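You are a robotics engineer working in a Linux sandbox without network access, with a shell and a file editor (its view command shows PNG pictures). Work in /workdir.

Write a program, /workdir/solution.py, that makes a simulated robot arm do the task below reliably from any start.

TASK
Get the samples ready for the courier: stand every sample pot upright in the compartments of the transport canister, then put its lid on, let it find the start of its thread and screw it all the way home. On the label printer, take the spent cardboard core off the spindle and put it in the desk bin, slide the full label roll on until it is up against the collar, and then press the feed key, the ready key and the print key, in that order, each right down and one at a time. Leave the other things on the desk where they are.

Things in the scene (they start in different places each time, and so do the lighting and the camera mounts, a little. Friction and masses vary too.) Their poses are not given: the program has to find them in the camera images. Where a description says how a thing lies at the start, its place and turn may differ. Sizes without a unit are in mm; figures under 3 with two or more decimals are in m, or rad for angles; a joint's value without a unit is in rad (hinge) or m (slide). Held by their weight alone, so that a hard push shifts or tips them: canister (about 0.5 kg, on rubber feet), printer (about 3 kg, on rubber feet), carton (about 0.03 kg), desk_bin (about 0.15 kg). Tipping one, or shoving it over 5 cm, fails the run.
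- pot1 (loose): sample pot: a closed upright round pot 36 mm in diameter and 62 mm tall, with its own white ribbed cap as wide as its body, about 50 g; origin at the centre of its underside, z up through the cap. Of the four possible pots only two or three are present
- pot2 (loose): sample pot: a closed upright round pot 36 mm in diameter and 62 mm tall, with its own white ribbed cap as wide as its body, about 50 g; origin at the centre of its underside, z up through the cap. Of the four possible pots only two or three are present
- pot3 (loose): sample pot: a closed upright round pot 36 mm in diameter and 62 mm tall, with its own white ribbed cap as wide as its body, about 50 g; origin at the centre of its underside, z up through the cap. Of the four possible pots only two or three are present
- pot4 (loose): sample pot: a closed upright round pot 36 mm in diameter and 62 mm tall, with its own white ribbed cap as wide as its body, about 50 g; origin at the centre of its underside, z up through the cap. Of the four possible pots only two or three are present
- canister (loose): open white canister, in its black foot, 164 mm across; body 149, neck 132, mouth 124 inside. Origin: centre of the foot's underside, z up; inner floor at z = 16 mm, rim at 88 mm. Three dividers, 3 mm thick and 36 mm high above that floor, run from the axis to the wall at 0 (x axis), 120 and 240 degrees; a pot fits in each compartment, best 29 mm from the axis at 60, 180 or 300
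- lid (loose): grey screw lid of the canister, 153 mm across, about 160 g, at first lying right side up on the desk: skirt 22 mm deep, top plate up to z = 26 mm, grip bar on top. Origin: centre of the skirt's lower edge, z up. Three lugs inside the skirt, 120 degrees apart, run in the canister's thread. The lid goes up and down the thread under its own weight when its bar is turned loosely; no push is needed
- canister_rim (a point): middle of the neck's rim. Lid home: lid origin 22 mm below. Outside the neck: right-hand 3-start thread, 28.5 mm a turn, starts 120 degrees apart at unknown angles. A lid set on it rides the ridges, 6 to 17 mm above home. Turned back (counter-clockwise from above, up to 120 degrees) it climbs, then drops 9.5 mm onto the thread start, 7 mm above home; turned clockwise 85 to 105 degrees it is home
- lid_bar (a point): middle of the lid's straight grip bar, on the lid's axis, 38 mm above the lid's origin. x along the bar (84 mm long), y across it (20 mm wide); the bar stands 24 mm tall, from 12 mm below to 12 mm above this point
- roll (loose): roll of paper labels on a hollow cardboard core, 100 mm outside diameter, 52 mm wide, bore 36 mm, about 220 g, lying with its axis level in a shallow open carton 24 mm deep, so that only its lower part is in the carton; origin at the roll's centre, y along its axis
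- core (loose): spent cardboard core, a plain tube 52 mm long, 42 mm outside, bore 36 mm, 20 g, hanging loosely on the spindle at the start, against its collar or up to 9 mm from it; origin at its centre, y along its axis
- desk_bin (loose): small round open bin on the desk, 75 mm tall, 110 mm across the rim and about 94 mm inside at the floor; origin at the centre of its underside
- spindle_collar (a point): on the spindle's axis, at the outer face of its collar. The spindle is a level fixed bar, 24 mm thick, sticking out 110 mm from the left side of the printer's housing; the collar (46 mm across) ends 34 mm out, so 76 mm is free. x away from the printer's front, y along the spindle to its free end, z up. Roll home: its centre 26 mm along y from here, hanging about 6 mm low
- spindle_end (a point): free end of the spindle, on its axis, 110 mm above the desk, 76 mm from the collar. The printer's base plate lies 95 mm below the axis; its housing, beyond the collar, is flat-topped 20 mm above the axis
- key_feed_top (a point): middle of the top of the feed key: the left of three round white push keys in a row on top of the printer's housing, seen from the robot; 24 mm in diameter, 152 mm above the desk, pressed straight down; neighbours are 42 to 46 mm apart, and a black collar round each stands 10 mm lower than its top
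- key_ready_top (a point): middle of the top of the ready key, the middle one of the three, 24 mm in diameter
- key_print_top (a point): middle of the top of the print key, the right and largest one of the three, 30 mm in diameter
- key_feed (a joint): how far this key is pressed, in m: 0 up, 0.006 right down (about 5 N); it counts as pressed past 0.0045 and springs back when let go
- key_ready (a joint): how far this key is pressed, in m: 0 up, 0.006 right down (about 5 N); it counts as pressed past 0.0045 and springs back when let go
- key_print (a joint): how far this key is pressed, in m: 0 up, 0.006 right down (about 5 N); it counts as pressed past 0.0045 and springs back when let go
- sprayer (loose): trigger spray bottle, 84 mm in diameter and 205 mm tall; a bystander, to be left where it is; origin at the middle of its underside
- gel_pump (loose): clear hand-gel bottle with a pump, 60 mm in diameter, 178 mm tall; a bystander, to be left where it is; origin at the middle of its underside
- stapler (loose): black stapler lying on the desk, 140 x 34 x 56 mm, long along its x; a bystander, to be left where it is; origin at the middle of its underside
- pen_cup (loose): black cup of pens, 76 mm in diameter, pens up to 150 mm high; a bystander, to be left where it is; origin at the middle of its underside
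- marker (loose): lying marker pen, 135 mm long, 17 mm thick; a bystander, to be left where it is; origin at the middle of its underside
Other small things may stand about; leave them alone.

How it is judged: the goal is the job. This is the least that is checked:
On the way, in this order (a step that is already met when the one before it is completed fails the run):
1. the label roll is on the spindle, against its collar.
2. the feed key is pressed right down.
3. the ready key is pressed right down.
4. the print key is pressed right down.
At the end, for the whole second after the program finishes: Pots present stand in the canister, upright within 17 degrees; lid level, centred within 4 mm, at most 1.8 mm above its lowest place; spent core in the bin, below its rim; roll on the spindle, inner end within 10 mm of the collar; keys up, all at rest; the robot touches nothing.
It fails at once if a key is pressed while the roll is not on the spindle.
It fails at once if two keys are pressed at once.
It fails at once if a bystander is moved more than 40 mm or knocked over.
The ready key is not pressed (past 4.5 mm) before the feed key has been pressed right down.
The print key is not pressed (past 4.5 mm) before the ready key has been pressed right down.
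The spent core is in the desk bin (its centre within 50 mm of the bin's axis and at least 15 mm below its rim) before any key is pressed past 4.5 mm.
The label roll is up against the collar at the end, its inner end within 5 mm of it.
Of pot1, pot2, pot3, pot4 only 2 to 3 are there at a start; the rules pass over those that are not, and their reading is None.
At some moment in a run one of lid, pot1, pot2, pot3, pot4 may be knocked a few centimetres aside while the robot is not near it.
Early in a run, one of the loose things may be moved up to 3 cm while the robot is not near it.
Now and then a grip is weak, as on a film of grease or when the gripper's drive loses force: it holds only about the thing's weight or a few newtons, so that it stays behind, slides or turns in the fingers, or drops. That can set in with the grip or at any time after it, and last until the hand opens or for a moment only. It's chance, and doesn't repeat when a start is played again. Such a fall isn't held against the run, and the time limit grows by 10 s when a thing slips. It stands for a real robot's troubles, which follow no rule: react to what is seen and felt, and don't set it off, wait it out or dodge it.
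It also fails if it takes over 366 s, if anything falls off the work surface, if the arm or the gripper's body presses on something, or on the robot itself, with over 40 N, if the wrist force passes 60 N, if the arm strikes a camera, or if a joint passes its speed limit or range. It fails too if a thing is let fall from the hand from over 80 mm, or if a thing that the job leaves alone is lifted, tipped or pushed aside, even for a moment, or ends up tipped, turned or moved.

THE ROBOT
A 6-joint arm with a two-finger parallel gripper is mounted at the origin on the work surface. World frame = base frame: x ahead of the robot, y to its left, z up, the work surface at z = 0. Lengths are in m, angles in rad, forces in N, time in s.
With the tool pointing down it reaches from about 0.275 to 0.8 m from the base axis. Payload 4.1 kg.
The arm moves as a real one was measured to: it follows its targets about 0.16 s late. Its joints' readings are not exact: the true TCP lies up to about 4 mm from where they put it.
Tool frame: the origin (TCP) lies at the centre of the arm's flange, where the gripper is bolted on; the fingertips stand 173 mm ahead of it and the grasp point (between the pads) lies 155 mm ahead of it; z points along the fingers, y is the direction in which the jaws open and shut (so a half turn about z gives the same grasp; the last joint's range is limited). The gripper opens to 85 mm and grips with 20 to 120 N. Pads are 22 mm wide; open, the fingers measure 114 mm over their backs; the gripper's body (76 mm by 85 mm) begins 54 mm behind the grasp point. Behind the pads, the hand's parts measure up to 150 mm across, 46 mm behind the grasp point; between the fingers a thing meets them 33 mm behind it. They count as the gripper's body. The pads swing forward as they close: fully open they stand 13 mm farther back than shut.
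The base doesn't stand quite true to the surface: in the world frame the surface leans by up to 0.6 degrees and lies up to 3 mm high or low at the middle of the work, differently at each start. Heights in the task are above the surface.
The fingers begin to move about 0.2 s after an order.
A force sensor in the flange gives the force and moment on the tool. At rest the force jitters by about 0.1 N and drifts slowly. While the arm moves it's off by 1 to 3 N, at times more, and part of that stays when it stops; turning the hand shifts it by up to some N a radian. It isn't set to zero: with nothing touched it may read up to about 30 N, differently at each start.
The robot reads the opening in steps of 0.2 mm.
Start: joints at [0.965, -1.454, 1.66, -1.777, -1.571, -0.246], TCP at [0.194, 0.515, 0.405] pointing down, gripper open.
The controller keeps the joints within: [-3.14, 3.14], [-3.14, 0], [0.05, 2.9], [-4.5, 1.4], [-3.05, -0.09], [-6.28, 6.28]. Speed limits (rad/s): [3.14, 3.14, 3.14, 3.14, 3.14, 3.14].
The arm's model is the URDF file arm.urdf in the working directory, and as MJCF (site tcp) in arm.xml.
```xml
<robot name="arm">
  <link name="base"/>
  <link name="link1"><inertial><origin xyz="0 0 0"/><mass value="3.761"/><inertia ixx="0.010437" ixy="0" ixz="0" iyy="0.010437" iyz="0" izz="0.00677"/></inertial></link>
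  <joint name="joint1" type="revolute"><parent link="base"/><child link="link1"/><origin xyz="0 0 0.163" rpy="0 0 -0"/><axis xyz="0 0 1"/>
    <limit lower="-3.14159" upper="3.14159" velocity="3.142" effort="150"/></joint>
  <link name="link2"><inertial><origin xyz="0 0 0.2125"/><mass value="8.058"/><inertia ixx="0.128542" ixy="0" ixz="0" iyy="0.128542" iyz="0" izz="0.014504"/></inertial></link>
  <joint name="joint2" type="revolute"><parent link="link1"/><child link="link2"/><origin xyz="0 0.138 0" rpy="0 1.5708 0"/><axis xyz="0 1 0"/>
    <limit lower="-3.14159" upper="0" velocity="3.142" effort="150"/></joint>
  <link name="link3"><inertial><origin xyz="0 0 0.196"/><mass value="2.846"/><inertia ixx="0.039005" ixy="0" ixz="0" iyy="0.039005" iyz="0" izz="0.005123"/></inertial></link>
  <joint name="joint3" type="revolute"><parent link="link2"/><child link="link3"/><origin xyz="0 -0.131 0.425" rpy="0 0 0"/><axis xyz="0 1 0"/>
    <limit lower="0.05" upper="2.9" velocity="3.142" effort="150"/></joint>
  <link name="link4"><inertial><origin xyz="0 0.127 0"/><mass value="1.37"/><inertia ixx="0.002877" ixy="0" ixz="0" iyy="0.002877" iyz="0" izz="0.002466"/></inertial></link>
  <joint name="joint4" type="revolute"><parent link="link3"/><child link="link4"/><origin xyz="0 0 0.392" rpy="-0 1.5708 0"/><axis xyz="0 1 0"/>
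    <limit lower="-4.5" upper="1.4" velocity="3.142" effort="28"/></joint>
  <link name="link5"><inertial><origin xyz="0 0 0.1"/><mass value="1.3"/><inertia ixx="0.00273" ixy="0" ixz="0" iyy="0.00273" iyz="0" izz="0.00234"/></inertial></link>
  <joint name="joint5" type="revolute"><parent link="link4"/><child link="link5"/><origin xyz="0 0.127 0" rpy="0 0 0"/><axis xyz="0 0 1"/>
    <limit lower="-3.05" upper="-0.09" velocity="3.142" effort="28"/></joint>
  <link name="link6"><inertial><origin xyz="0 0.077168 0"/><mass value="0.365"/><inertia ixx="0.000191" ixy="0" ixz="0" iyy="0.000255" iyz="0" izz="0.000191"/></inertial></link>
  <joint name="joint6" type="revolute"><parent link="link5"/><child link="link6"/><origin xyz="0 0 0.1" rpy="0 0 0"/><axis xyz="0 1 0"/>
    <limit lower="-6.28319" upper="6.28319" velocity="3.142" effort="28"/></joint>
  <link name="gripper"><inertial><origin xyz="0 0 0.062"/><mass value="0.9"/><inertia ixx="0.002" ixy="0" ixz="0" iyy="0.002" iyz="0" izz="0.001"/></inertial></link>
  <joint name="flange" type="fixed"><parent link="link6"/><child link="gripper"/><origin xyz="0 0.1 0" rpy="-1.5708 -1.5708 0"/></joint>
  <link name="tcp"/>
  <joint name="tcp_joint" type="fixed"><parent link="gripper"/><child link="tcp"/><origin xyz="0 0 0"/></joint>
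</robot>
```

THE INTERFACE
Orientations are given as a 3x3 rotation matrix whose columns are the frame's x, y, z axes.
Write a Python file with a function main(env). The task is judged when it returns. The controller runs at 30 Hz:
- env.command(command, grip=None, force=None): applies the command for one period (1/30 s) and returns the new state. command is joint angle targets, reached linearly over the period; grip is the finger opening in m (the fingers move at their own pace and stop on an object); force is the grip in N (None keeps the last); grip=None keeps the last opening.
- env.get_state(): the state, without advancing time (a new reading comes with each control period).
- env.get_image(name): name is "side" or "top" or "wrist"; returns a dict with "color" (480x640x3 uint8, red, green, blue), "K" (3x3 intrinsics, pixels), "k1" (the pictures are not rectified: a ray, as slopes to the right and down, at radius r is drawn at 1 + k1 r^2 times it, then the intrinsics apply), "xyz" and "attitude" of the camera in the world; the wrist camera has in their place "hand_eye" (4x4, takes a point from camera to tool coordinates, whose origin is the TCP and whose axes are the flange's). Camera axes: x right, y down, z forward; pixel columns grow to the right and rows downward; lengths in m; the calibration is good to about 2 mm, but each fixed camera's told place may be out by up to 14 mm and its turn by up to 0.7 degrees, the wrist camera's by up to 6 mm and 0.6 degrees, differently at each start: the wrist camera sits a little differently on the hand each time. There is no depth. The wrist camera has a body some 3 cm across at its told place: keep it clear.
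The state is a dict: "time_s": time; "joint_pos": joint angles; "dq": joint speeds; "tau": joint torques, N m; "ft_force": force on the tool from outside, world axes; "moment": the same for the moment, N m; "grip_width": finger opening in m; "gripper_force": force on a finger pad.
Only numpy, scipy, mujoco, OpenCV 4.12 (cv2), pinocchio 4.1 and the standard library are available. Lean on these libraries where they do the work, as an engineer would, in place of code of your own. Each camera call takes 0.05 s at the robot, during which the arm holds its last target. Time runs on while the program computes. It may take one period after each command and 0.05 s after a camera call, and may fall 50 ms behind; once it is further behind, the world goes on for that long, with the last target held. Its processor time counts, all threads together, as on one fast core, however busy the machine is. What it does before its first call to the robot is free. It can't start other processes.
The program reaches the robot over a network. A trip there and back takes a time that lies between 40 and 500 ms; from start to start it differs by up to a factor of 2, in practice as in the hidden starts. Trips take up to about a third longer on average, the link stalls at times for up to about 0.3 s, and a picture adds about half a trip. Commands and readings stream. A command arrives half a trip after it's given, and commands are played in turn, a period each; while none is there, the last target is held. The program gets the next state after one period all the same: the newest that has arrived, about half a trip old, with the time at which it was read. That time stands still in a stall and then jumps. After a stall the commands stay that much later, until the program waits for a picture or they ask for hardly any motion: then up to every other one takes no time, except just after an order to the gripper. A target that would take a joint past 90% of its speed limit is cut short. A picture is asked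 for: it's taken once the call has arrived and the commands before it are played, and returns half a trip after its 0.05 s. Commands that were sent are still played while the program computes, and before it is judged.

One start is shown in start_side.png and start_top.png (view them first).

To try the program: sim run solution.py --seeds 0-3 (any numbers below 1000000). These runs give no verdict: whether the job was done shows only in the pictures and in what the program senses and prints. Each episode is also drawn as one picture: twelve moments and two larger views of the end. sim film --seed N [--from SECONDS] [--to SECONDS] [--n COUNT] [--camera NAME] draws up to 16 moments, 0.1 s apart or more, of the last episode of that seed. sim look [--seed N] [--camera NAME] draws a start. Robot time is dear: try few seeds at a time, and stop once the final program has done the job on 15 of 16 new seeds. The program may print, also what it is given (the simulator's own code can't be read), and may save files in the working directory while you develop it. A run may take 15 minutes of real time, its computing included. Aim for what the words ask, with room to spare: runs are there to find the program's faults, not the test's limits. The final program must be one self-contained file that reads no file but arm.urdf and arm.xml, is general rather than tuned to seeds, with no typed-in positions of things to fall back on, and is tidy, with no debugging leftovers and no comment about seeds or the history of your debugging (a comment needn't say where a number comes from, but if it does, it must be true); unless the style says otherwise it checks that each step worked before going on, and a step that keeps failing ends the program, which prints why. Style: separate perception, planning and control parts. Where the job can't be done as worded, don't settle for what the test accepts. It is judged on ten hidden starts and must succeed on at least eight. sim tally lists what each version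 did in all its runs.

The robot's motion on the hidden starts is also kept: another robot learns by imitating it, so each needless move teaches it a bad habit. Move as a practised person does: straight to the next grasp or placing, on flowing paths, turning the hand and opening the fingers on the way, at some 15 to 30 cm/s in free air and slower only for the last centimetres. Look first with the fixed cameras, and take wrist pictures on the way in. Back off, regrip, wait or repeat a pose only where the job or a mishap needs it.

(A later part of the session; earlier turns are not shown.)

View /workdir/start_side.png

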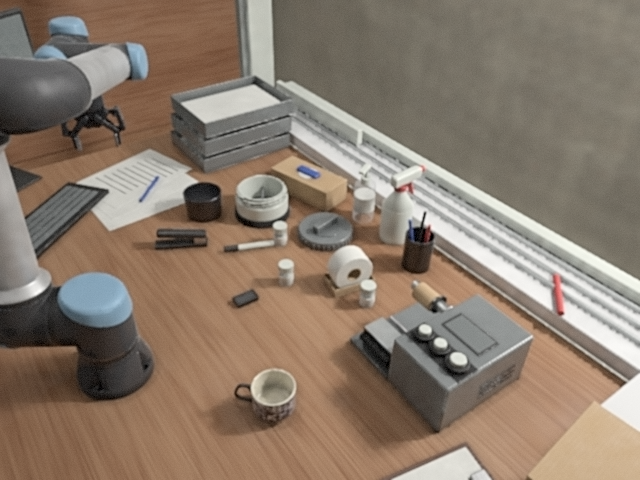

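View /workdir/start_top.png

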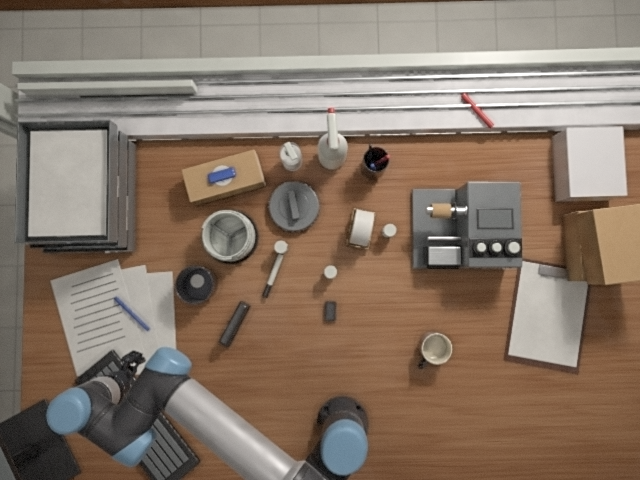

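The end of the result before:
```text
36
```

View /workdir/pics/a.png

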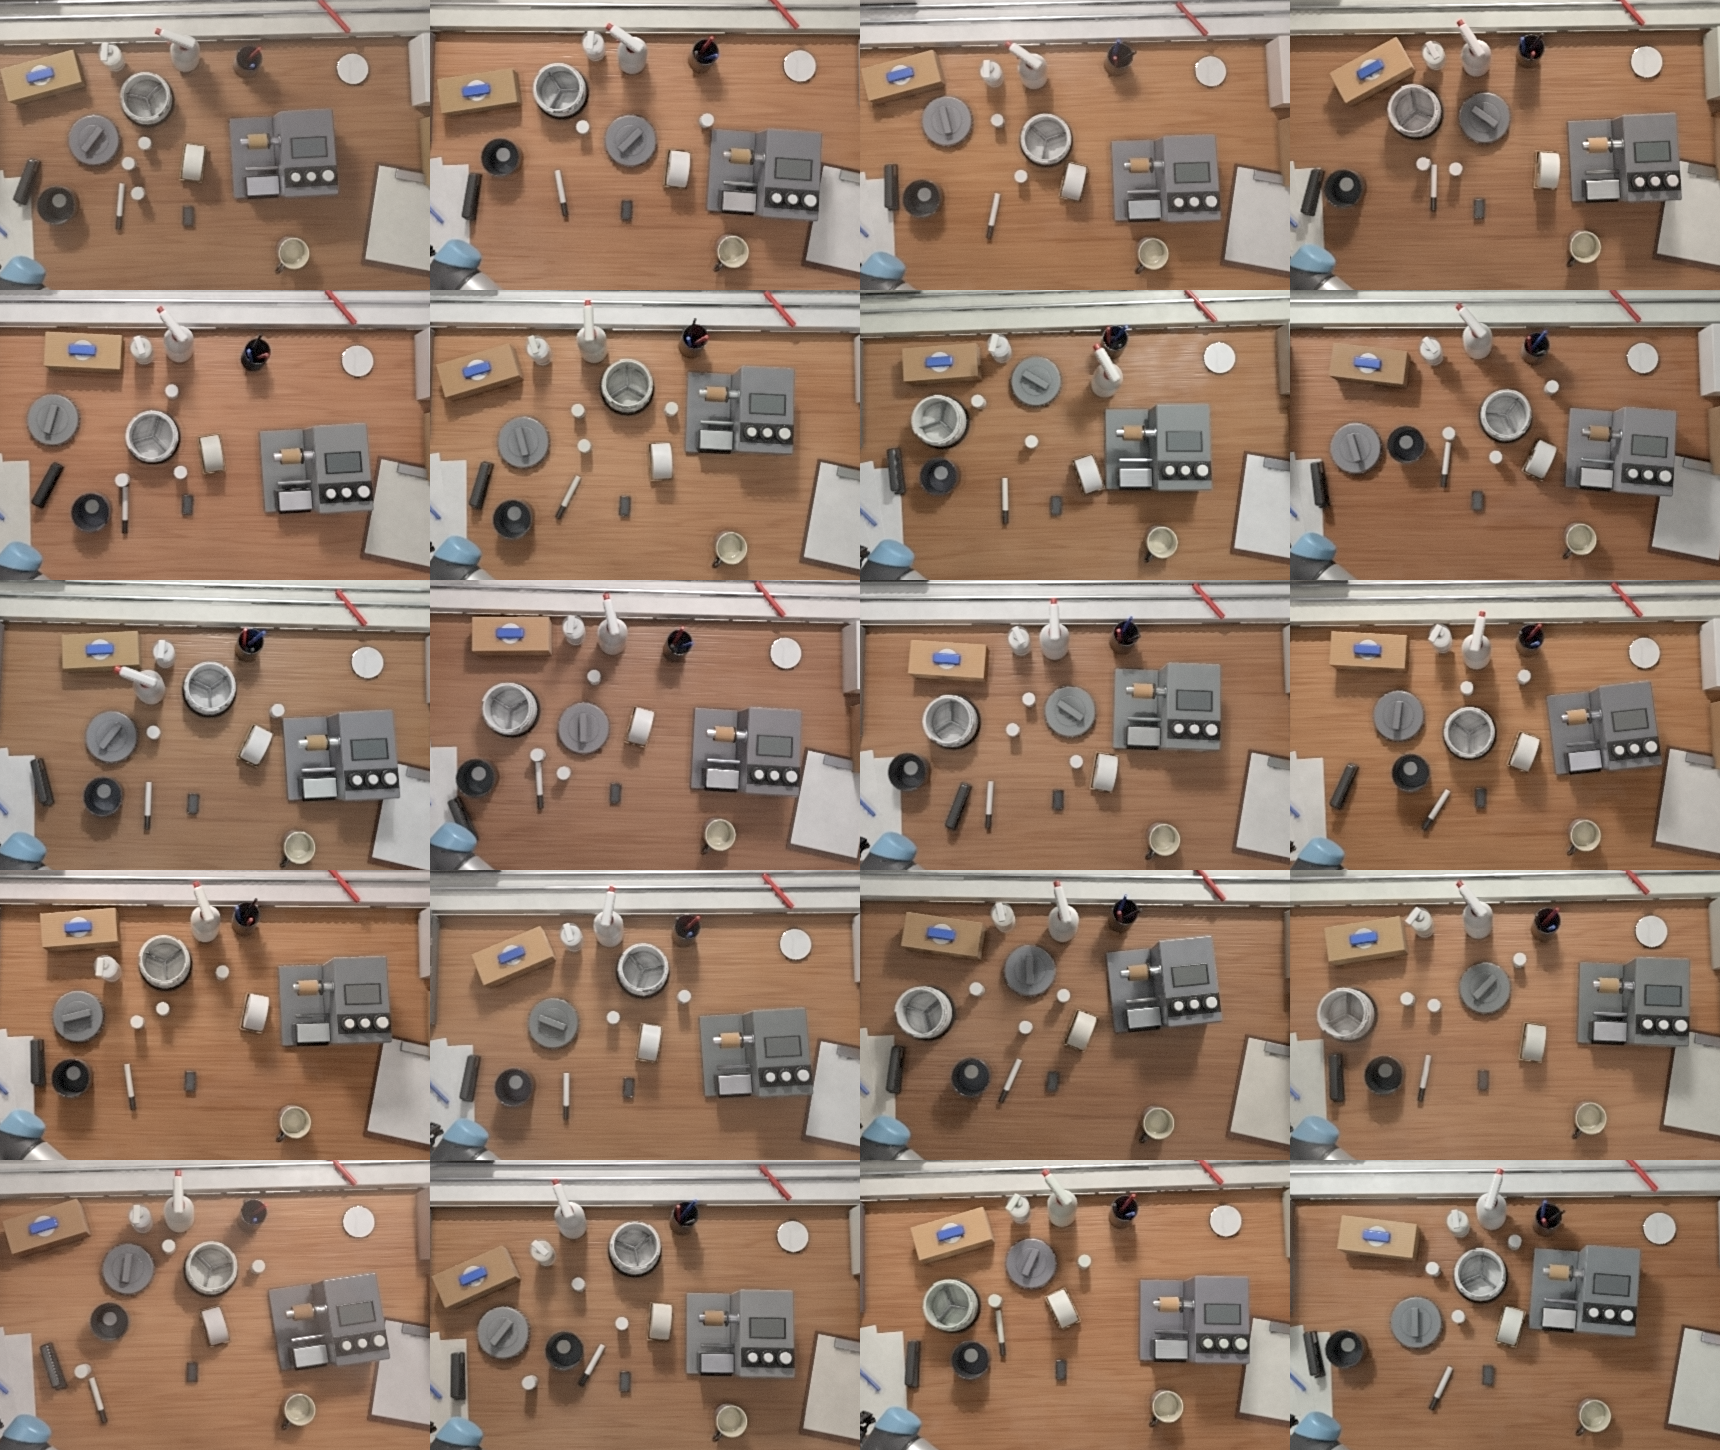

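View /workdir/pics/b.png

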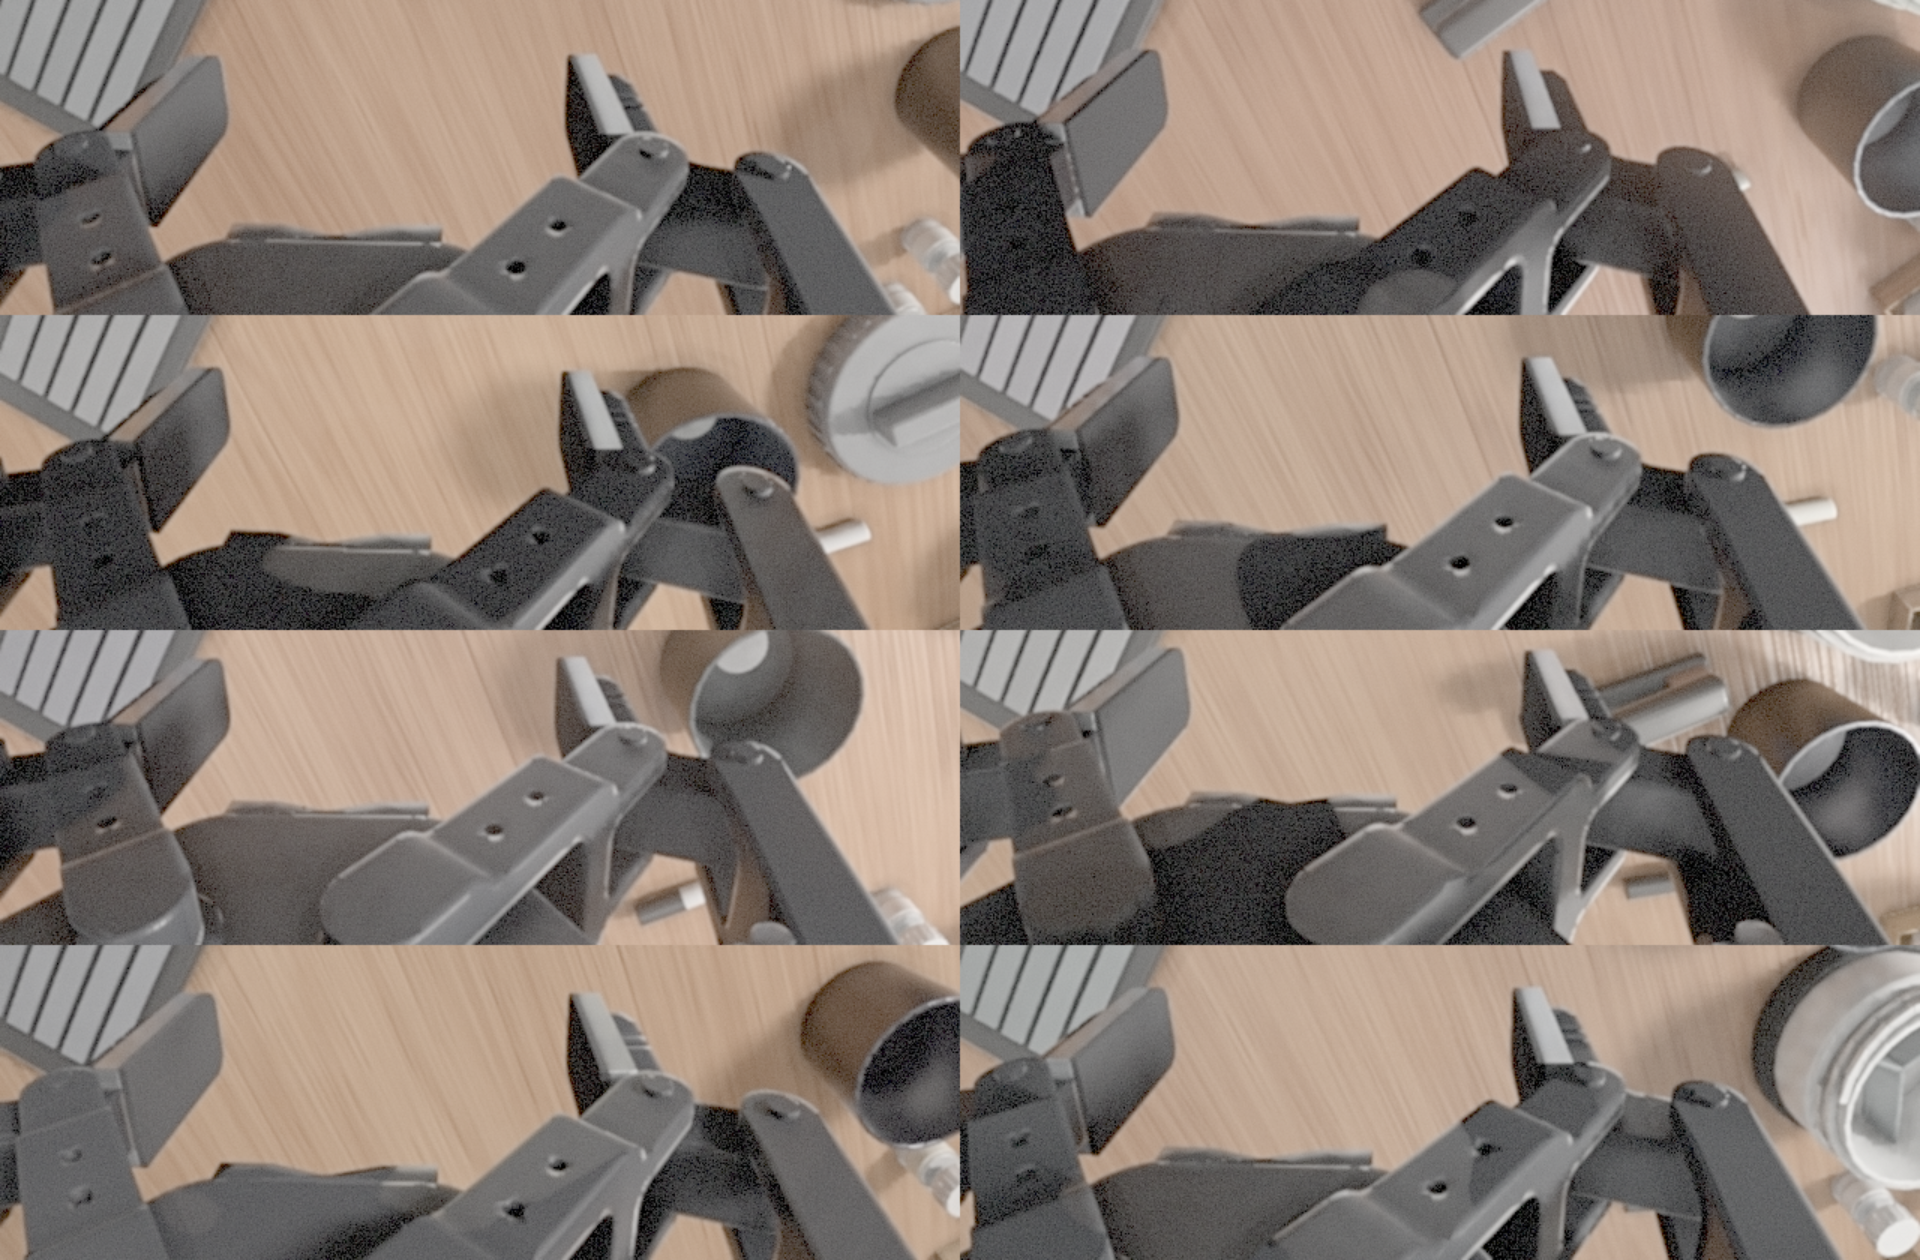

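```bash
cd /workdir; mkdir -p parts; cat > parts/p0.py <<'E'
"""Pack the sample canister, reload the label printer and press its keys.

Perception finds things with the fixed cameras and measures them with the wrist camera.
Planning chooses hand turns, clearances and timed paths. Control streams the paths and
watches the force sensor. The job at the end of the file strings the steps together.

Lengths are in m, angles in rad. A hand pose is (x, y, z, yaw, pitch): the place of the
grasp point, the heading of the tool's x axis, and the tilt about the jaws' axis.
"""
from dataclasses import dataclass, field

import cv2
import numpy as np
import pinocchio as pin
from scipy import ndimage
from scipy.optimize import least_squares
from scipy.spatial.transform import Rotation

cv2.setNumThreads(1)

DEG = np.pi / 180
UP = np.array([0.0, 0.0, 1.0])
PERIOD = 1 / 30

# The hand.
GRASP_DEPTH = 0.155
FULL_OPENING = 0.085
PAD_WIDTH = 0.022
REACH = (0.275, 0.80)

# The things.
POT_RADIUS, POT_HEIGHT = 0.018, 0.062
CANISTER_FLOOR, CANISTER_RIM = 0.016, 0.088
MOUTH_RADIUS, NECK_RADIUS, FOOT_RADIUS = 0.062, 0.066, 0.082
DIVIDER_TOP = 0.052
LID_RADIUS, LID_PLATE, LID_HOME = 0.0765, 0.026, 0.066
BAR_LENGTH, BAR_WIDTH, BAR_TOP = 0.084, 0.020, 0.050
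THREAD_LEAD = 0.0285 / (2 * np.pi)
THREAD_START, THREAD_CREST = 0.007, 0.0165
ROLL_RADIUS, ROLL_WIDTH, BORE_RADIUS = 0.050, 0.052, 0.018
CORE_RADIUS, CORE_LENGTH = 0.021, 0.052
BIN_RADIUS, BIN_HEIGHT = 0.055, 0.075
SPINDLE_RADIUS, SPINDLE_HEIGHT, SPINDLE_FREE = 0.012, 0.110, 0.076
COLLAR_RADIUS, COLLAR_OUT = 0.023, 0.034
HOUSING_TOP = 0.130
KEY_HEIGHT, KEY_TRAVEL = 0.152, 0.006
KEY_RADII = {"feed": 0.012, "ready": 0.012, "print": 0.015}


class StepFailed(Exception):
    """A step of the job could not be completed."""


def heading(angle):
    """Level unit vector(s) at the given angle(s) from the x axis."""
    angle = np.asarray(angle, float)
    return np.stack([np.cos(angle), np.sin(angle), np.zeros_like(angle)], axis=-1)


def wrap(angle, period=2 * np.pi):
    return (angle + period / 2) % period - period / 2


def hand_pose(point, yaw, pitch=0.0):
    return np.array([*point, yaw, pitch], float)


def shifted(pose, offset):
    return pose + np.array([*offset, 0.0, 0.0])


def at_height(pose, z):
    return shifted(pose, (z - pose[2]) * UP)


def tool_frame(pose):
    """The flange's 4x4 frame for a hand pose."""
    yaw, pitch = pose[3:]
    y = -heading(yaw + np.pi / 2)
    z = np.sin(pitch) * heading(yaw) - np.cos(pitch) * UP
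    frame = np.eye(4)
    frame[:3] = np.column_stack([np.cross(y, z), y, z, pose[:3] - GRASP_DEPTH * z])
    return frame


def tip_reach(opening):
    """How far the fingertips stand beyond the grasp point; the pads swing on an arc."""
    return np.interp(opening, [0.0, 0.020, 0.036, 0.052, 0.070, 0.085],
                     [0.018, 0.0178, 0.0165, 0.0142, 0.010, 0.005])


E
cat > parts/p1.py <<'E'
# ======================================================================================
# Perception
# ======================================================================================

class Picture:
    """A colour image together with the camera that took it."""

    def __init__(self, shot, frame):
        self.color = shot["color"].astype(np.float32)
        self.K = np.asarray(shot["K"], float)
        self.k1 = float(shot["k1"])
        self.frame = frame
        self.eye = frame[:3, 3]
        self.visible = np.ones(self.color.shape[:2], np.float32)
        sample = self.color[::6, ::6].reshape(-1, 3)
        wooden = warmth(sample) > 0.12
        self.wood = np.median(sample[wooden] if wooden.any() else sample, axis=0)

    @classmethod
    def from_fixed_camera(cls, shot):
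        frame = np.eye(4)
        frame[:3, :3], frame[:3, 3] = shot["attitude"], shot["xyz"]
        return cls(shot, frame)

    def project(self, points):
        local = (points - self.eye) @ self.frame[:3, :3]
        slopes = local[..., :2] / np.maximum(local[..., 2:], 1e-3)
        r2 = np.minimum((slopes ** 2).sum(-1, keepdims=True), 2.0)
        return slopes * (1 + self.k1 * r2) * self.K[[0, 1], [0, 1]] + self.K[:2, 2]

    def on_plane(self, pixels, z):
        """Where the rays through the pixels meet the level plane at height z."""
        pixels = np.asarray(pixels, float)
        slopes = cv2.undistortPoints(pixels.reshape(-1, 1, 2), self.K, np.array([self.k1, 0, 0, 0]))
        rays = np.insert(slopes.reshape(pixels.shape), 2, 1.0, axis=-1) @ self.frame[:3, :3].T
        return self.eye + rays * ((z - self.eye[2]) / rays[..., 2])[..., None]

    def sample(self, pixels, image=None):
        """Interpolated values at a 2-D array of pixels; zero outside the picture."""
        image = self.color if image is None else image
        return cv2.remap(image, pixels.astype(np.float32), None, cv2.INTER_LINEAR)


def warmth(color):
    """Red over blue: high for wood and cardboard, about zero for white, grey and black."""
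    return (color[..., 0] - color[..., 2]) / (color.sum(-1) + 15)


class PlanView:
    """A picture redrawn as a map of one level plane, as soft colour classes."""

    def __init__(self, picture, centre, half_size, step):
        self.step = step
        half_size = np.broadcast_to(half_size, 2)
        x, y = (c + np.arange(-h, h + step / 2, step) for c, h in zip(centre, half_size))
        self.points = np.stack(np.broadcast_arrays(x[:, None], y[None], centre[2]), axis=-1)
        pixels = picture.project(self.points)
        color = picture.sample(pixels)
        self.seen = (picture.sample(pixels, picture.visible) > 0.99).astype(np.float32)
        light = color.mean(-1) / picture.wood.mean()
        self.plain = np.clip(1.6 - 2.2 * warmth(color) / warmth(picture.wood), 0, 1)
        self.white = self.plain * np.clip((light - 0.95) / 0.45, 0, 1)
        self.black = self.plain * np.clip((0.85 - light) / 0.25, 0, 1)
        self.wood = 1 - self.plain

    def _mean(self, layer, kernel):
        """Mean of a layer under a kernel, over the cells that are seen."""
        kernel = (kernel / kernel.sum()).astype(np.float32)
        total = cv2.filter2D((layer * self.seen).astype(np.float32), -1, kernel)
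        if self.seen.all():
            return total
        return (total + 0.025) / (cv2.filter2D(self.seen, -1, kernel) + 0.05)

    def _offsets(self, radius):
        n = int(radius / self.step) + 1
        return np.mgrid[-n:n + 1, -n:n + 1] * self.step

    def ring(self, layer, inner, outer):
        radius = np.hypot(*self._offsets(outer))
        return self._mean(layer, (radius >= inner) & (radius <= outer))

    def box(self, layer, length, width, yaw, border=0.0):
        """Mean inside a turned rectangle or, given a border, in a band around it."""
        x, y = self._offsets(np.hypot(length, width) / 2 + 1.5 * border)
        c, s = np.cos(yaw), np.sin(yaw)
        outside = np.maximum(abs(c * x + s * y) - length / 2, abs(c * y - s * x) - width / 2)
        return self._mean(layer, (outside > 0) & (outside <= border) if border else outside <= 0)

    def peaks(self, score, least, spacing=0.03):
        """(score, point, cell) of the local maxima within the arm's reach, best first."""
        distance = np.hypot(self.points[..., 0], self.points[..., 1])
        score = np.where((distance > REACH[0] - 0.05) & (distance < REACH[1] + 0.02), score, -1.0)
        found = []
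        while score.max() > least and len(found) < 12:
            cell = np.unravel_index(score.argmax(), score.shape)
            found.append((score[cell], self.points[cell].copy(), cell))
            n = int(spacing / self.step)
            score[max(cell[0] - n, 0):cell[0] + n + 1, max(cell[1] - n, 0):cell[1] + n + 1] = -1.0
        return found


def canister_score(v):
    return (v.ring(v.white, 0.058, 0.070) + v.ring(v.plain, 0, 0.070)
            - v.ring(v.white, 0.080, 0.090) - v.ring(v.plain, 0.090, 0.100)) / 2


def lid_score(v):
    return (v.ring(v.plain, 0.060, 0.074) - v.ring(v.wood, 0, 0.060) - v.ring(v.plain, 0.080, 0.090)
            - v.ring(v.black, 0, 0.070) / 2 - v.ring(v.white, 0.056, 0.072) / 3)


def bin_score(v):
    return v.ring(v.black, 0.036, 0.053) - v.ring(v.black, 0.058, 0.068)


def pot_score(v):
    return ((v.ring(v.plain, 0.008, 0.016) + v.ring(v.white, 0, 0.016)) / 2 - v.ring(v.black, 0, 0.028)
            - (v.ring(v.white, 0.021, 0.028) + v.ring(v.plain, 0.021, 0.028)) / 2)


def key_score(v):
    return v.ring(v.white, 0, 0.011) * v.ring(v.black, 0.016, 0.021)


def white_box_score(v, length, width, yaws):
    """Score and best heading of a white rectangle."""
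    scores = np.array([v.box(v.plain + v.white, length - 0.004, width - 0.004, yaw) / 2
                       - v.box(v.plain + v.white, length + 0.004, width + 0.004, yaw, 0.010) / 2
                       for yaw in yaws])
    return scores.max(0), np.asarray(yaws)[scores.argmax(0)]


E
cat > dev/common.py <<'E'
import pickle,glob,cv2,numpy as np,time
src=''.join(open(f).read() for f in sorted(glob.glob('/workdir/parts/p*.py')))
open('/workdir/dev/built.py','w').write(src)
from built import *
np.set_printoptions(precision=4,suppress=True,linewidth=170)
def tops():
    out=[]
    for i in range(8): out.append((i,pickle.load(open(f'/workdir/data/s{i}.pkl','rb'))['top']))
    for f in sorted(glob.glob('/workdir/data/look/top_*.png')):
        s=dict(out[4][1]); s['color']=cv2.imread(f)[:,:,::-1].copy(); out.append((int(f[-7:-4]),s))
    return out
def sheet(ims,n,name):
    ims=list(ims)
    while len(ims)%n: ims.append(ims[0]*0)
    cv2.imwrite('/workdir/pics/'+name,np.vstack([np.hstack(ims[i:i+n]) for i in range(0,len(ims),n)]))
E
cat > dev/t1.py <<'E'
from common import *
for i,s in tops():
    p=Picture.from_fixed_camera(s); t=time.time(); o=f'{i}'
    for n,f,z,k in (('can',canister_score,.088,2),('lid',lid_score,.026,2),('bin',bin_score,.075,2),('pot',pot_score,.062,5),('key',key_score,.152,4),('roll',lambda v:white_box_score(v,.1,.052,np.arange(-90,90,10)*DEG)[0],.07,2)):
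        v=PlanView(p,(.5,0,z),(.4,.7),.003)
        pk=v.peaks(f(v),0.05)[:k]
        o+=f' | {n} '+' '.join('%.2f'%a[0] for a in pk)+' (%.2f %.2f)'%tuple(pk[0][1][:2])
    print(o,'%.2f'%(time.time()-t))
E
cd dev; python t1.py
```

```text
0 | can 0.97 0.83 (0.67 -0.02) | lid 0.74 0.66 (0.52 0.42) | bin 0.83 0.36 (0.52 0.25) | pot 0.96 0.95 0.52 0.51 0.50 (0.48 0.12) | key 0.94 0.93 0.65 0.43 (0.53 -0.42) | roll 0.92 0.66 (0.48 -0.03) 0.82
1 | can 0.93 0.70 (0.50 0.43) | lid 0.84 0.48 (0.66 0.14) | bin 0.90 0.39 (0.46 0.28) | pot 0.94 0.88 0.49 0.49 0.48 (0.51 0.14) | key 0.90 0.88 0.64 0.53 (0.40 -0.20) | roll 0.96 0.61 (0.51 0.05) 0.91
2 | can 0.95 0.76 (0.65 0.05) | lid 0.82 0.68 (0.49 0.29) | bin 0.88 0.74 (0.31 0.31) | pot 0.93 0.86 0.51 0.51 0.50 (0.63 -0.09) | key 0.94 0.93 0.63 0.50 (0.50 -0.42) | roll 0.89 0.56 (0.51 -0.03) 0.76
3 | can 0.99 0.96 (0.68 0.10) | lid 0.64 0.46 (0.69 0.10) | bin 0.91 0.37 (0.39 0.37) | pot 0.97 0.90 0.74 0.52 0.51 (0.42 -0.05) | key 0.92 0.90 0.65 0.40 (0.53 -0.38) | roll 0.94 0.65 (0.54 -0.01) 0.80
4 | can 0.94 0.70 (0.59 -0.06) | lid 0.80 0.75 (0.63 0.20) | bin 0.85 0.41 (0.34 0.36) | pot 0.96 0.91 0.88 0.51 0.51 (0.43 0.08) | key 0.94 0.90 0.69 0.44 (0.52 -0.40) | roll 0.92 0.62 (0.41 -0.04) 0.86
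5 | can 0.86 0.71 (0.47 0.41) | lid 0.81 0.40 (0.63 0.13) | bin 0.88 0.67 (0.41 0.26) | pot 0.91 0.89 0.51 0.51 0.50 (0.53 0.24) | key 0.90 0.87 0.55 0.52 (0.49 -0.32) | roll 0.92 0.61 (0.52 -0.00) 1.01
6 | can 0.96 0.89 (0.66 0.13) | lid 0.70 0.69 (0.55 0.42) | bin 0.52 0.38 (0.43 0.28) | pot 0.96 0.86 0.49 0.48 0.47 (0.46 0.15) | key 0.92 0.89 0.58 0.37 (0.53 -0.35) | roll 0.90 0.55 (0.54 -0.02) 0.93
7 | can 0.99 0.86 (0.46 0.26) | lid 0.73 0.62 (0.63 0.17) | bin 0.90 0.46 (0.45 0.43) | pot 0.95 0.95 0.93 0.52 0.51 (0.44 0.12) | key 0.92 0.84 0.61 0.43 (0.42 -0.33) | roll 0.94 0.65 (0.45 -0.04) 0.92
100 | can 0.96 0.89 (0.67 0.18) | lid 0.71 0.57 (0.55 0.34) | bin 0.66 0.32 (0.36 0.43) | pot 0.95 0.95 0.93 0.50 0.49 (0.40 0.20) | key 0.78 0.72 0.49 0.45 (0.45 -0.28) | roll 0.93 0.54 (0.49 0.04) 0.77
101 | can 0.91 0.72 (0.70 0.23) | lid 0.82 0.55 (0.55 0.02) | bin 0.85 0.46 (0.50 0.39) | pot 0.93 0.87 0.50 0.48 0.46 (0.59 0.16) | key 0.97 0.95 0.67 0.44 (0.39 -0.38) | roll 0.86 0.57 (0.47 -0.12) 0.85
102 | can 0.98 0.93 (0.56 0.06) | lid 0.73 0.68 (0.56 0.06) | bin 0.66 0.32 (0.38 0.41) | pot 0.98 0.95 0.50 0.50 0.49 (0.45 0.13) | key 0.93 0.87 0.61 0.47 (0.38 -0.34) | roll 0.92 0.68 (0.43 -0.02) 0.91
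103 | can 0.96 0.70 (0.64 0.24) | lid 0.82 0.60 (0.62 0.04) | bin 0.88 0.37 (0.41 0.44) | pot 0.97 0.89 0.51 0.51 0.49 (0.47 0.12) | key 0.93 0.92 0.68 0.47 (0.43 -0.38) | roll 0.89 0.70 (0.47 -0.15) 0.97
104 | can 0.98 0.87 (0.54 0.16) | lid 0.73 0.70 (0.58 0.46) | bin 0.88 0.36 (0.31 0.33) | pot 0.96 0.92 0.85 0.49 0.49 (0.43 0.07) | key 1.00 0.98 0.73 0.45 (0.38 -0.33) | roll 0.91 0.68 (0.48 -0.02) 0.80
105 | can 0.90 0.77 (0.69 0.03) | lid 0.81 0.69 (0.52 0.34) | bin 0.91 0.37 (0.29 0.35) | pot 0.94 0.92 0.92 0.50 0.49 (0.51 0.15) | key 0.96 0.96 0.73 0.45 (0.54 -0.35) | roll 0.88 0.56 (0.46 -0.08) 0.60
106 | can 0.98 0.97 (0.58 0.37) | lid 0.65 0.48 (0.70 0.09) | bin 0.91 0.37 (0.42 0.37) | pot 0.97 0.86 0.67 0.53 0.50 (0.52 0.10) | key 0.85 0.80 0.51 0.40 (0.44 -0.32) | roll 0.91 0.64 (0.42 -0.07) 0.57
107 | can 0.99 0.93 (0.60 -0.03) | lid 0.69 0.68 (0.60 -0.03) | bin 0.81 0.35 (0.51 0.26) | pot 0.96 0.91 0.86 0.51 0.48 (0.47 0.00) | key 0.94 0.89 0.66 0.46 (0.42 -0.41) | roll 0.83 0.71 (0.47 -0.13) 0.78
108 | can 0.98 0.85 (0.65 -0.01) | lid 0.74 0.51 (0.50 0.28) | bin 0.89 0.38 (0.33 0.29) | pot 0.92 0.83 0.74 0.52 0.51 (0.51 0.15) | key 0.92 0.91 0.62 0.46 (0.39 -0.41) | roll 0.82 0.72 (0.48 -0.15) 0.99
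109 | can 0.97 0.87 (0.59 0.37) | lid 0.75 0.43 (0.53 0.16) | bin 0.96 0.39 (0.38 0.46) | pot 0.91 0.88 0.75 0.52 0.50 (0.40 0.21) | key 0.95 0.90 0.70 0.56 (0.40 -0.37) | roll 0.90 0.57 (0.54 -0.02) 0.89
110 | can 0.97 0.89 (0.55 0.34) | lid 0.72 0.51 (0.58 -0.01) | bin 0.91 0.43 (0.40 0.45) | pot 0.95 0.95 0.94 0.52 0.49 (0.43 -0.03) | key 0.98 0.90 0.69 0.45 (0.52 -0.35) | roll 0.86 0.69 (0.40 -0.11) 0.90
111 | can 0.98 0.81 (0.52 0.08) | lid 0.78 0.73 (0.57 0.29) | bin 0.81 0.38 (0.40 0.24) | pot 0.94 0.91 0.53 0.50 0.49 (0.65 0.09) | key 0.94 0.92 0.59 0.47 (0.46 -0.33) | roll 0.88 0.59 (0.46 -0.08) 0.89
112 | can 0.97 0.80 (0.69 0.12) | lid 0.75 0.63 (0.54 0.38) | bin 0.82 0.39 (0.35 0.38) | pot 0.95 0.95 0.94 0.52 0.49 (0.56 0.13) | key 0.92 0.92 0.59 0.45 (0.51 -0.39) | roll 0.81 0.64 (0.55 -0.14) 0.99
113 | can 0.97 0.76 (0.67 -0.02) | lid 0.78 0.67 (0.51 0.25) | bin 0.79 0.37 (0.33 0.35) | pot 0.97 0.93 0.52 0.51 0.50 (0.53 0.07) | key 0.91 0.86 0.65 0.36 (0.36 -0.36) | roll 0.94 0.67 (0.46 -0.04) 0.83
114 | can 0.94 0.72 (0.54 0.41) | lid 0.82 0.36 (0.67 0.11) | bin 0.93 0.35 (0.36 0.27) | pot 0.96 0.93 0.84 0.52 0.50 (0.60 0.01) | key 0.85 0.80 0.52 0.45 (0.56 -0.30) | roll 0.93 0.60 (0.49 -0.05) 0.78
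115 | can 0.92 0.67 (0.54 0.43) | lid 0.84 0.42 (0.62 0.03) | bin 0.74 0.39 (0.36 0.32) | pot 0.96 0.93 0.89 0.51 0.49 (0.57 0.18) | key 0.99 0.97 0.65 0.42 (0.51 -0.41) | roll 0.86 0.55 (0.46 -0.11) 0.91
116 | can 0.94 0.60 (0.65 -0.02) | lid 0.90 0.67 (0.65 0.23) | bin 0.69 0.43 (0.48 0.28) | pot 0.92 0.90 0.82 0.49 0.49 (0.65 -0.15) | key 0.71 0.63 0.45 0.39 (0.43 -0.42) | roll 0.90 0.65 (0.48 -0.03) 1.10
117 | can 0.95 0.87 (0.71 0.01) | lid 0.72 0.61 (0.46 0.40) | bin 0.84 0.45 (0.40 0.20) | pot 0.98 0.93 0.85 0.59 0.54 (0.48 0.04) | key 0.94 0.91 0.68 0.62 (0.39 -0.35) | roll 0.89 0.68 (0.49 -0.07) 0.74
118 | can 0.95 0.71 (0.54 0.34) | lid 0.83 0.57 (0.66 0.10) | bin 0.88 0.37 (0.38 0.27) | pot 0.94 0.92 0.51 0.49 0.49 (0.67 -0.05) | key 0.93 0.87 0.73 0.41 (0.43 -0.42) | roll 0.90 0.63 (0.53 0.01) 0.78
119 | can 0.97 0.91 (0.63 0.05) | lid 0.70 0.63 (0.49 0.24) | bin 0.90 0.42 (0.41 0.43) | pot 0.92 0.88 0.81 0.49 0.49 (0.50 0.11) | key 0.96 0.94 0.64 0.51 (0.51 -0.31) | roll 0.86 0.69 (0.48 -0.04) 0.81
120 | can 0.96 0.92 (0.63 0.12) | lid 0.70 0.68 (0.63 0.12) | bin 0.89 0.39 (0.30 0.38) | pot 0.92 0.80 0.53 0.50 0.50 (0.62 -0.11) | key 0.95 0.88 0.79 0.49 (0.41 -0.37) | roll 0.94 0.69 (0.53 -0.03) 0.84
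121 | can 0.97 0.86 (0.54 0.11) | lid 0.73 0.73 (0.53 0.44) | bin 0.80 0.35 (0.31 0.40) | pot 0.93 0.90 0.81 0.63 0.49 (0.37 0.22) | key 0.89 0.88 0.51 0.46 (0.48 -0.45) | roll 0.85 0.60 (0.43 -0.10) 1.01
122 | can 0.95 0.76 (0.66 0.15) | lid 0.80 0.62 (0.54 0.35) | bin 0.79 0.40 (0.40 0.43) | pot 0.94 0.87 0.84 0.53 0.49 (0.42 0.17) | key 0.91 0.89 0.69 0.48 (0.45 -0.45) | roll 0.91 0.58 (0.57 -0.07) 0.71
123 | can 0.98 0.95 (0.59 0.40) | lid 0.68 0.45 (0.52 0.10) | bin 0.88 0.44 (0.33 0.34) | pot 0.90 0.88 0.52 0.50 0.50 (0.67 0.18) | key 0.80 0.80 0.54 0.49 (0.51 -0.37) | roll 0.91 0.67 (0.52 -0.10) 0.76
124 | can 0.89 0.89 (0.52 0.45) | lid 0.73 0.40 (0.58 0.15) | bin 0.89 0.37 (0.32 0.32) | pot 0.92 0.91 0.85 0.53 0.51 (0.64 -0.21) | key 0.97 0.96 0.58 0.46 (0.49 -0.43) | roll 0.94 0.66 (0.45 -0.06) 0.89
125 | can 0.96 0.76 (0.61 0.10) | lid 0.79 0.67 (0.49 0.42) | bin 0.62 0.45 (0.41 0.22) | pot 0.98 0.90 0.83 0.50 0.49 (0.47 0.04) | key 0.84 0.84 0.51 0.46 (0.57 -0.39) | roll 0.89 0.66 (0.54 -0.07) 1.03
126 | can 0.96 0.94 (0.66 0.10) | lid 0.71 0.68 (0.66 0.10) | bin 0.86 0.79 (0.10 0.70) | pot 0.97 0.94 0.94 0.57 0.50 (0.48 0.17) | key 0.94 0.92 0.69 0.47 (0.49 -0.35) | roll 0.92 0.68 (0.54 -0.03) 0.75
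127 | can 0.98 0.77 (0.47 0.15) | lid 0.80 0.70 (0.56 0.34) | bin 0.89 0.41 (0.30 0.33) | pot 0.93 0.92 0.90 0.51 0.50 (0.64 0.10) | key 0.67 0.63 0.53 0.45 (0.49 -0.40) | roll 0.90 0.68 (0.39 -0.10) 0.77
128 | can 0.94 0.75 (0.53 0.43) | lid 0.79 0.52 (0.60 0.14) | bin 0.86 0.44 (0.38 0.33) | pot 0.97 0.96 0.93 0.50 0.50 (0.48 0.20) | key 0.98 0.94 0.75 0.47 (0.48 -0.32) | roll 0.89 0.66 (0.59 -0.01) 0.76
129 | can 0.96 0.90 (0.57 0.31) | lid 0.70 0.61 (0.69 0.06) | bin 0.88 0.37 (0.39 0.29) | pot 0.97 0.96 0.72 0.55 0.50 (0.49 0.13) | key 0.94 0.90 0.65 0.44 (0.49 -0.39) | roll 0.92 0.63 (0.49 -0.08) 0.48
130 | can 0.97 0.76 (0.57 0.36) | lid 0.80 0.57 (0.54 0.08) | bin 0.88 0.36 (0.40 0.42) | pot 0.97 0.95 0.90 0.53 0.52 (0.39 0.18) | key 0.89 0.89 0.63 0.47 (0.37 -0.34) | roll 0.85 0.67 (0.51 -0.10) 0.57
131 | can 0.96 0.91 (0.70 -0.00) | lid 0.72 0.68 (0.58 0.39) | bin 0.83 0.38 (0.45 0.25) | pot 0.92 0.91 0.78 0.69 0.51 (0.72 -0.14) | key 0.92 0.86 0.61 0.39 (0.45 -0.42) | roll 0.91 0.62 (0.54 -0.15) 0.61
132 | can 0.96 0.69 (0.57 0.35) | lid 0.86 0.56 (0.47 -0.00) | bin 0.90 0.40 (0.37 0.39) | pot 0.96 0.96 0.96 0.53 0.50 (0.57 0.10) | key 0.98 0.97 0.71 0.49 (0.40 -0.43) | roll 0.85 0.62 (0.43 -0.14) 0.62
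133 | can 0.96 0.73 (0.50 0.15) | lid 0.78 0.74 (0.56 0.37) | bin 0.75 0.38 (0.38 0.40) | pot 0.98 0.84 0.50 0.50 0.47 (0.47 -0.02) | key 0.92 0.92 0.68 0.37 (0.47 -0.35) | roll 0.86 0.56 (0.54 -0.13) 0.74
134 | can 0.95 0.70 (0.59 0.29) | lid 0.79 0.60 (0.66 -0.02) | bin 0.87 0.41 (0.37 0.36) | pot 0.97 0.96 0.87 0.50 0.50 (0.51 0.15) | key 0.96 0.93 0.71 0.47 (0.46 -0.34) | roll 0.89 0.64 (0.44 -0.04) 0.98
135 | can 0.98 0.91 (0.59 0.10) | lid 0.69 0.68 (0.59 0.11) | bin 0.75 0.38 (0.37 0.26) | pot 0.94 0.92 0.79 0.53 0.51 (0.40 0.12) | key 0.80 0.78 0.60 0.55 (0.39 -0.40) | roll 0.92 0.65 (0.42 -0.02) 0.87
```

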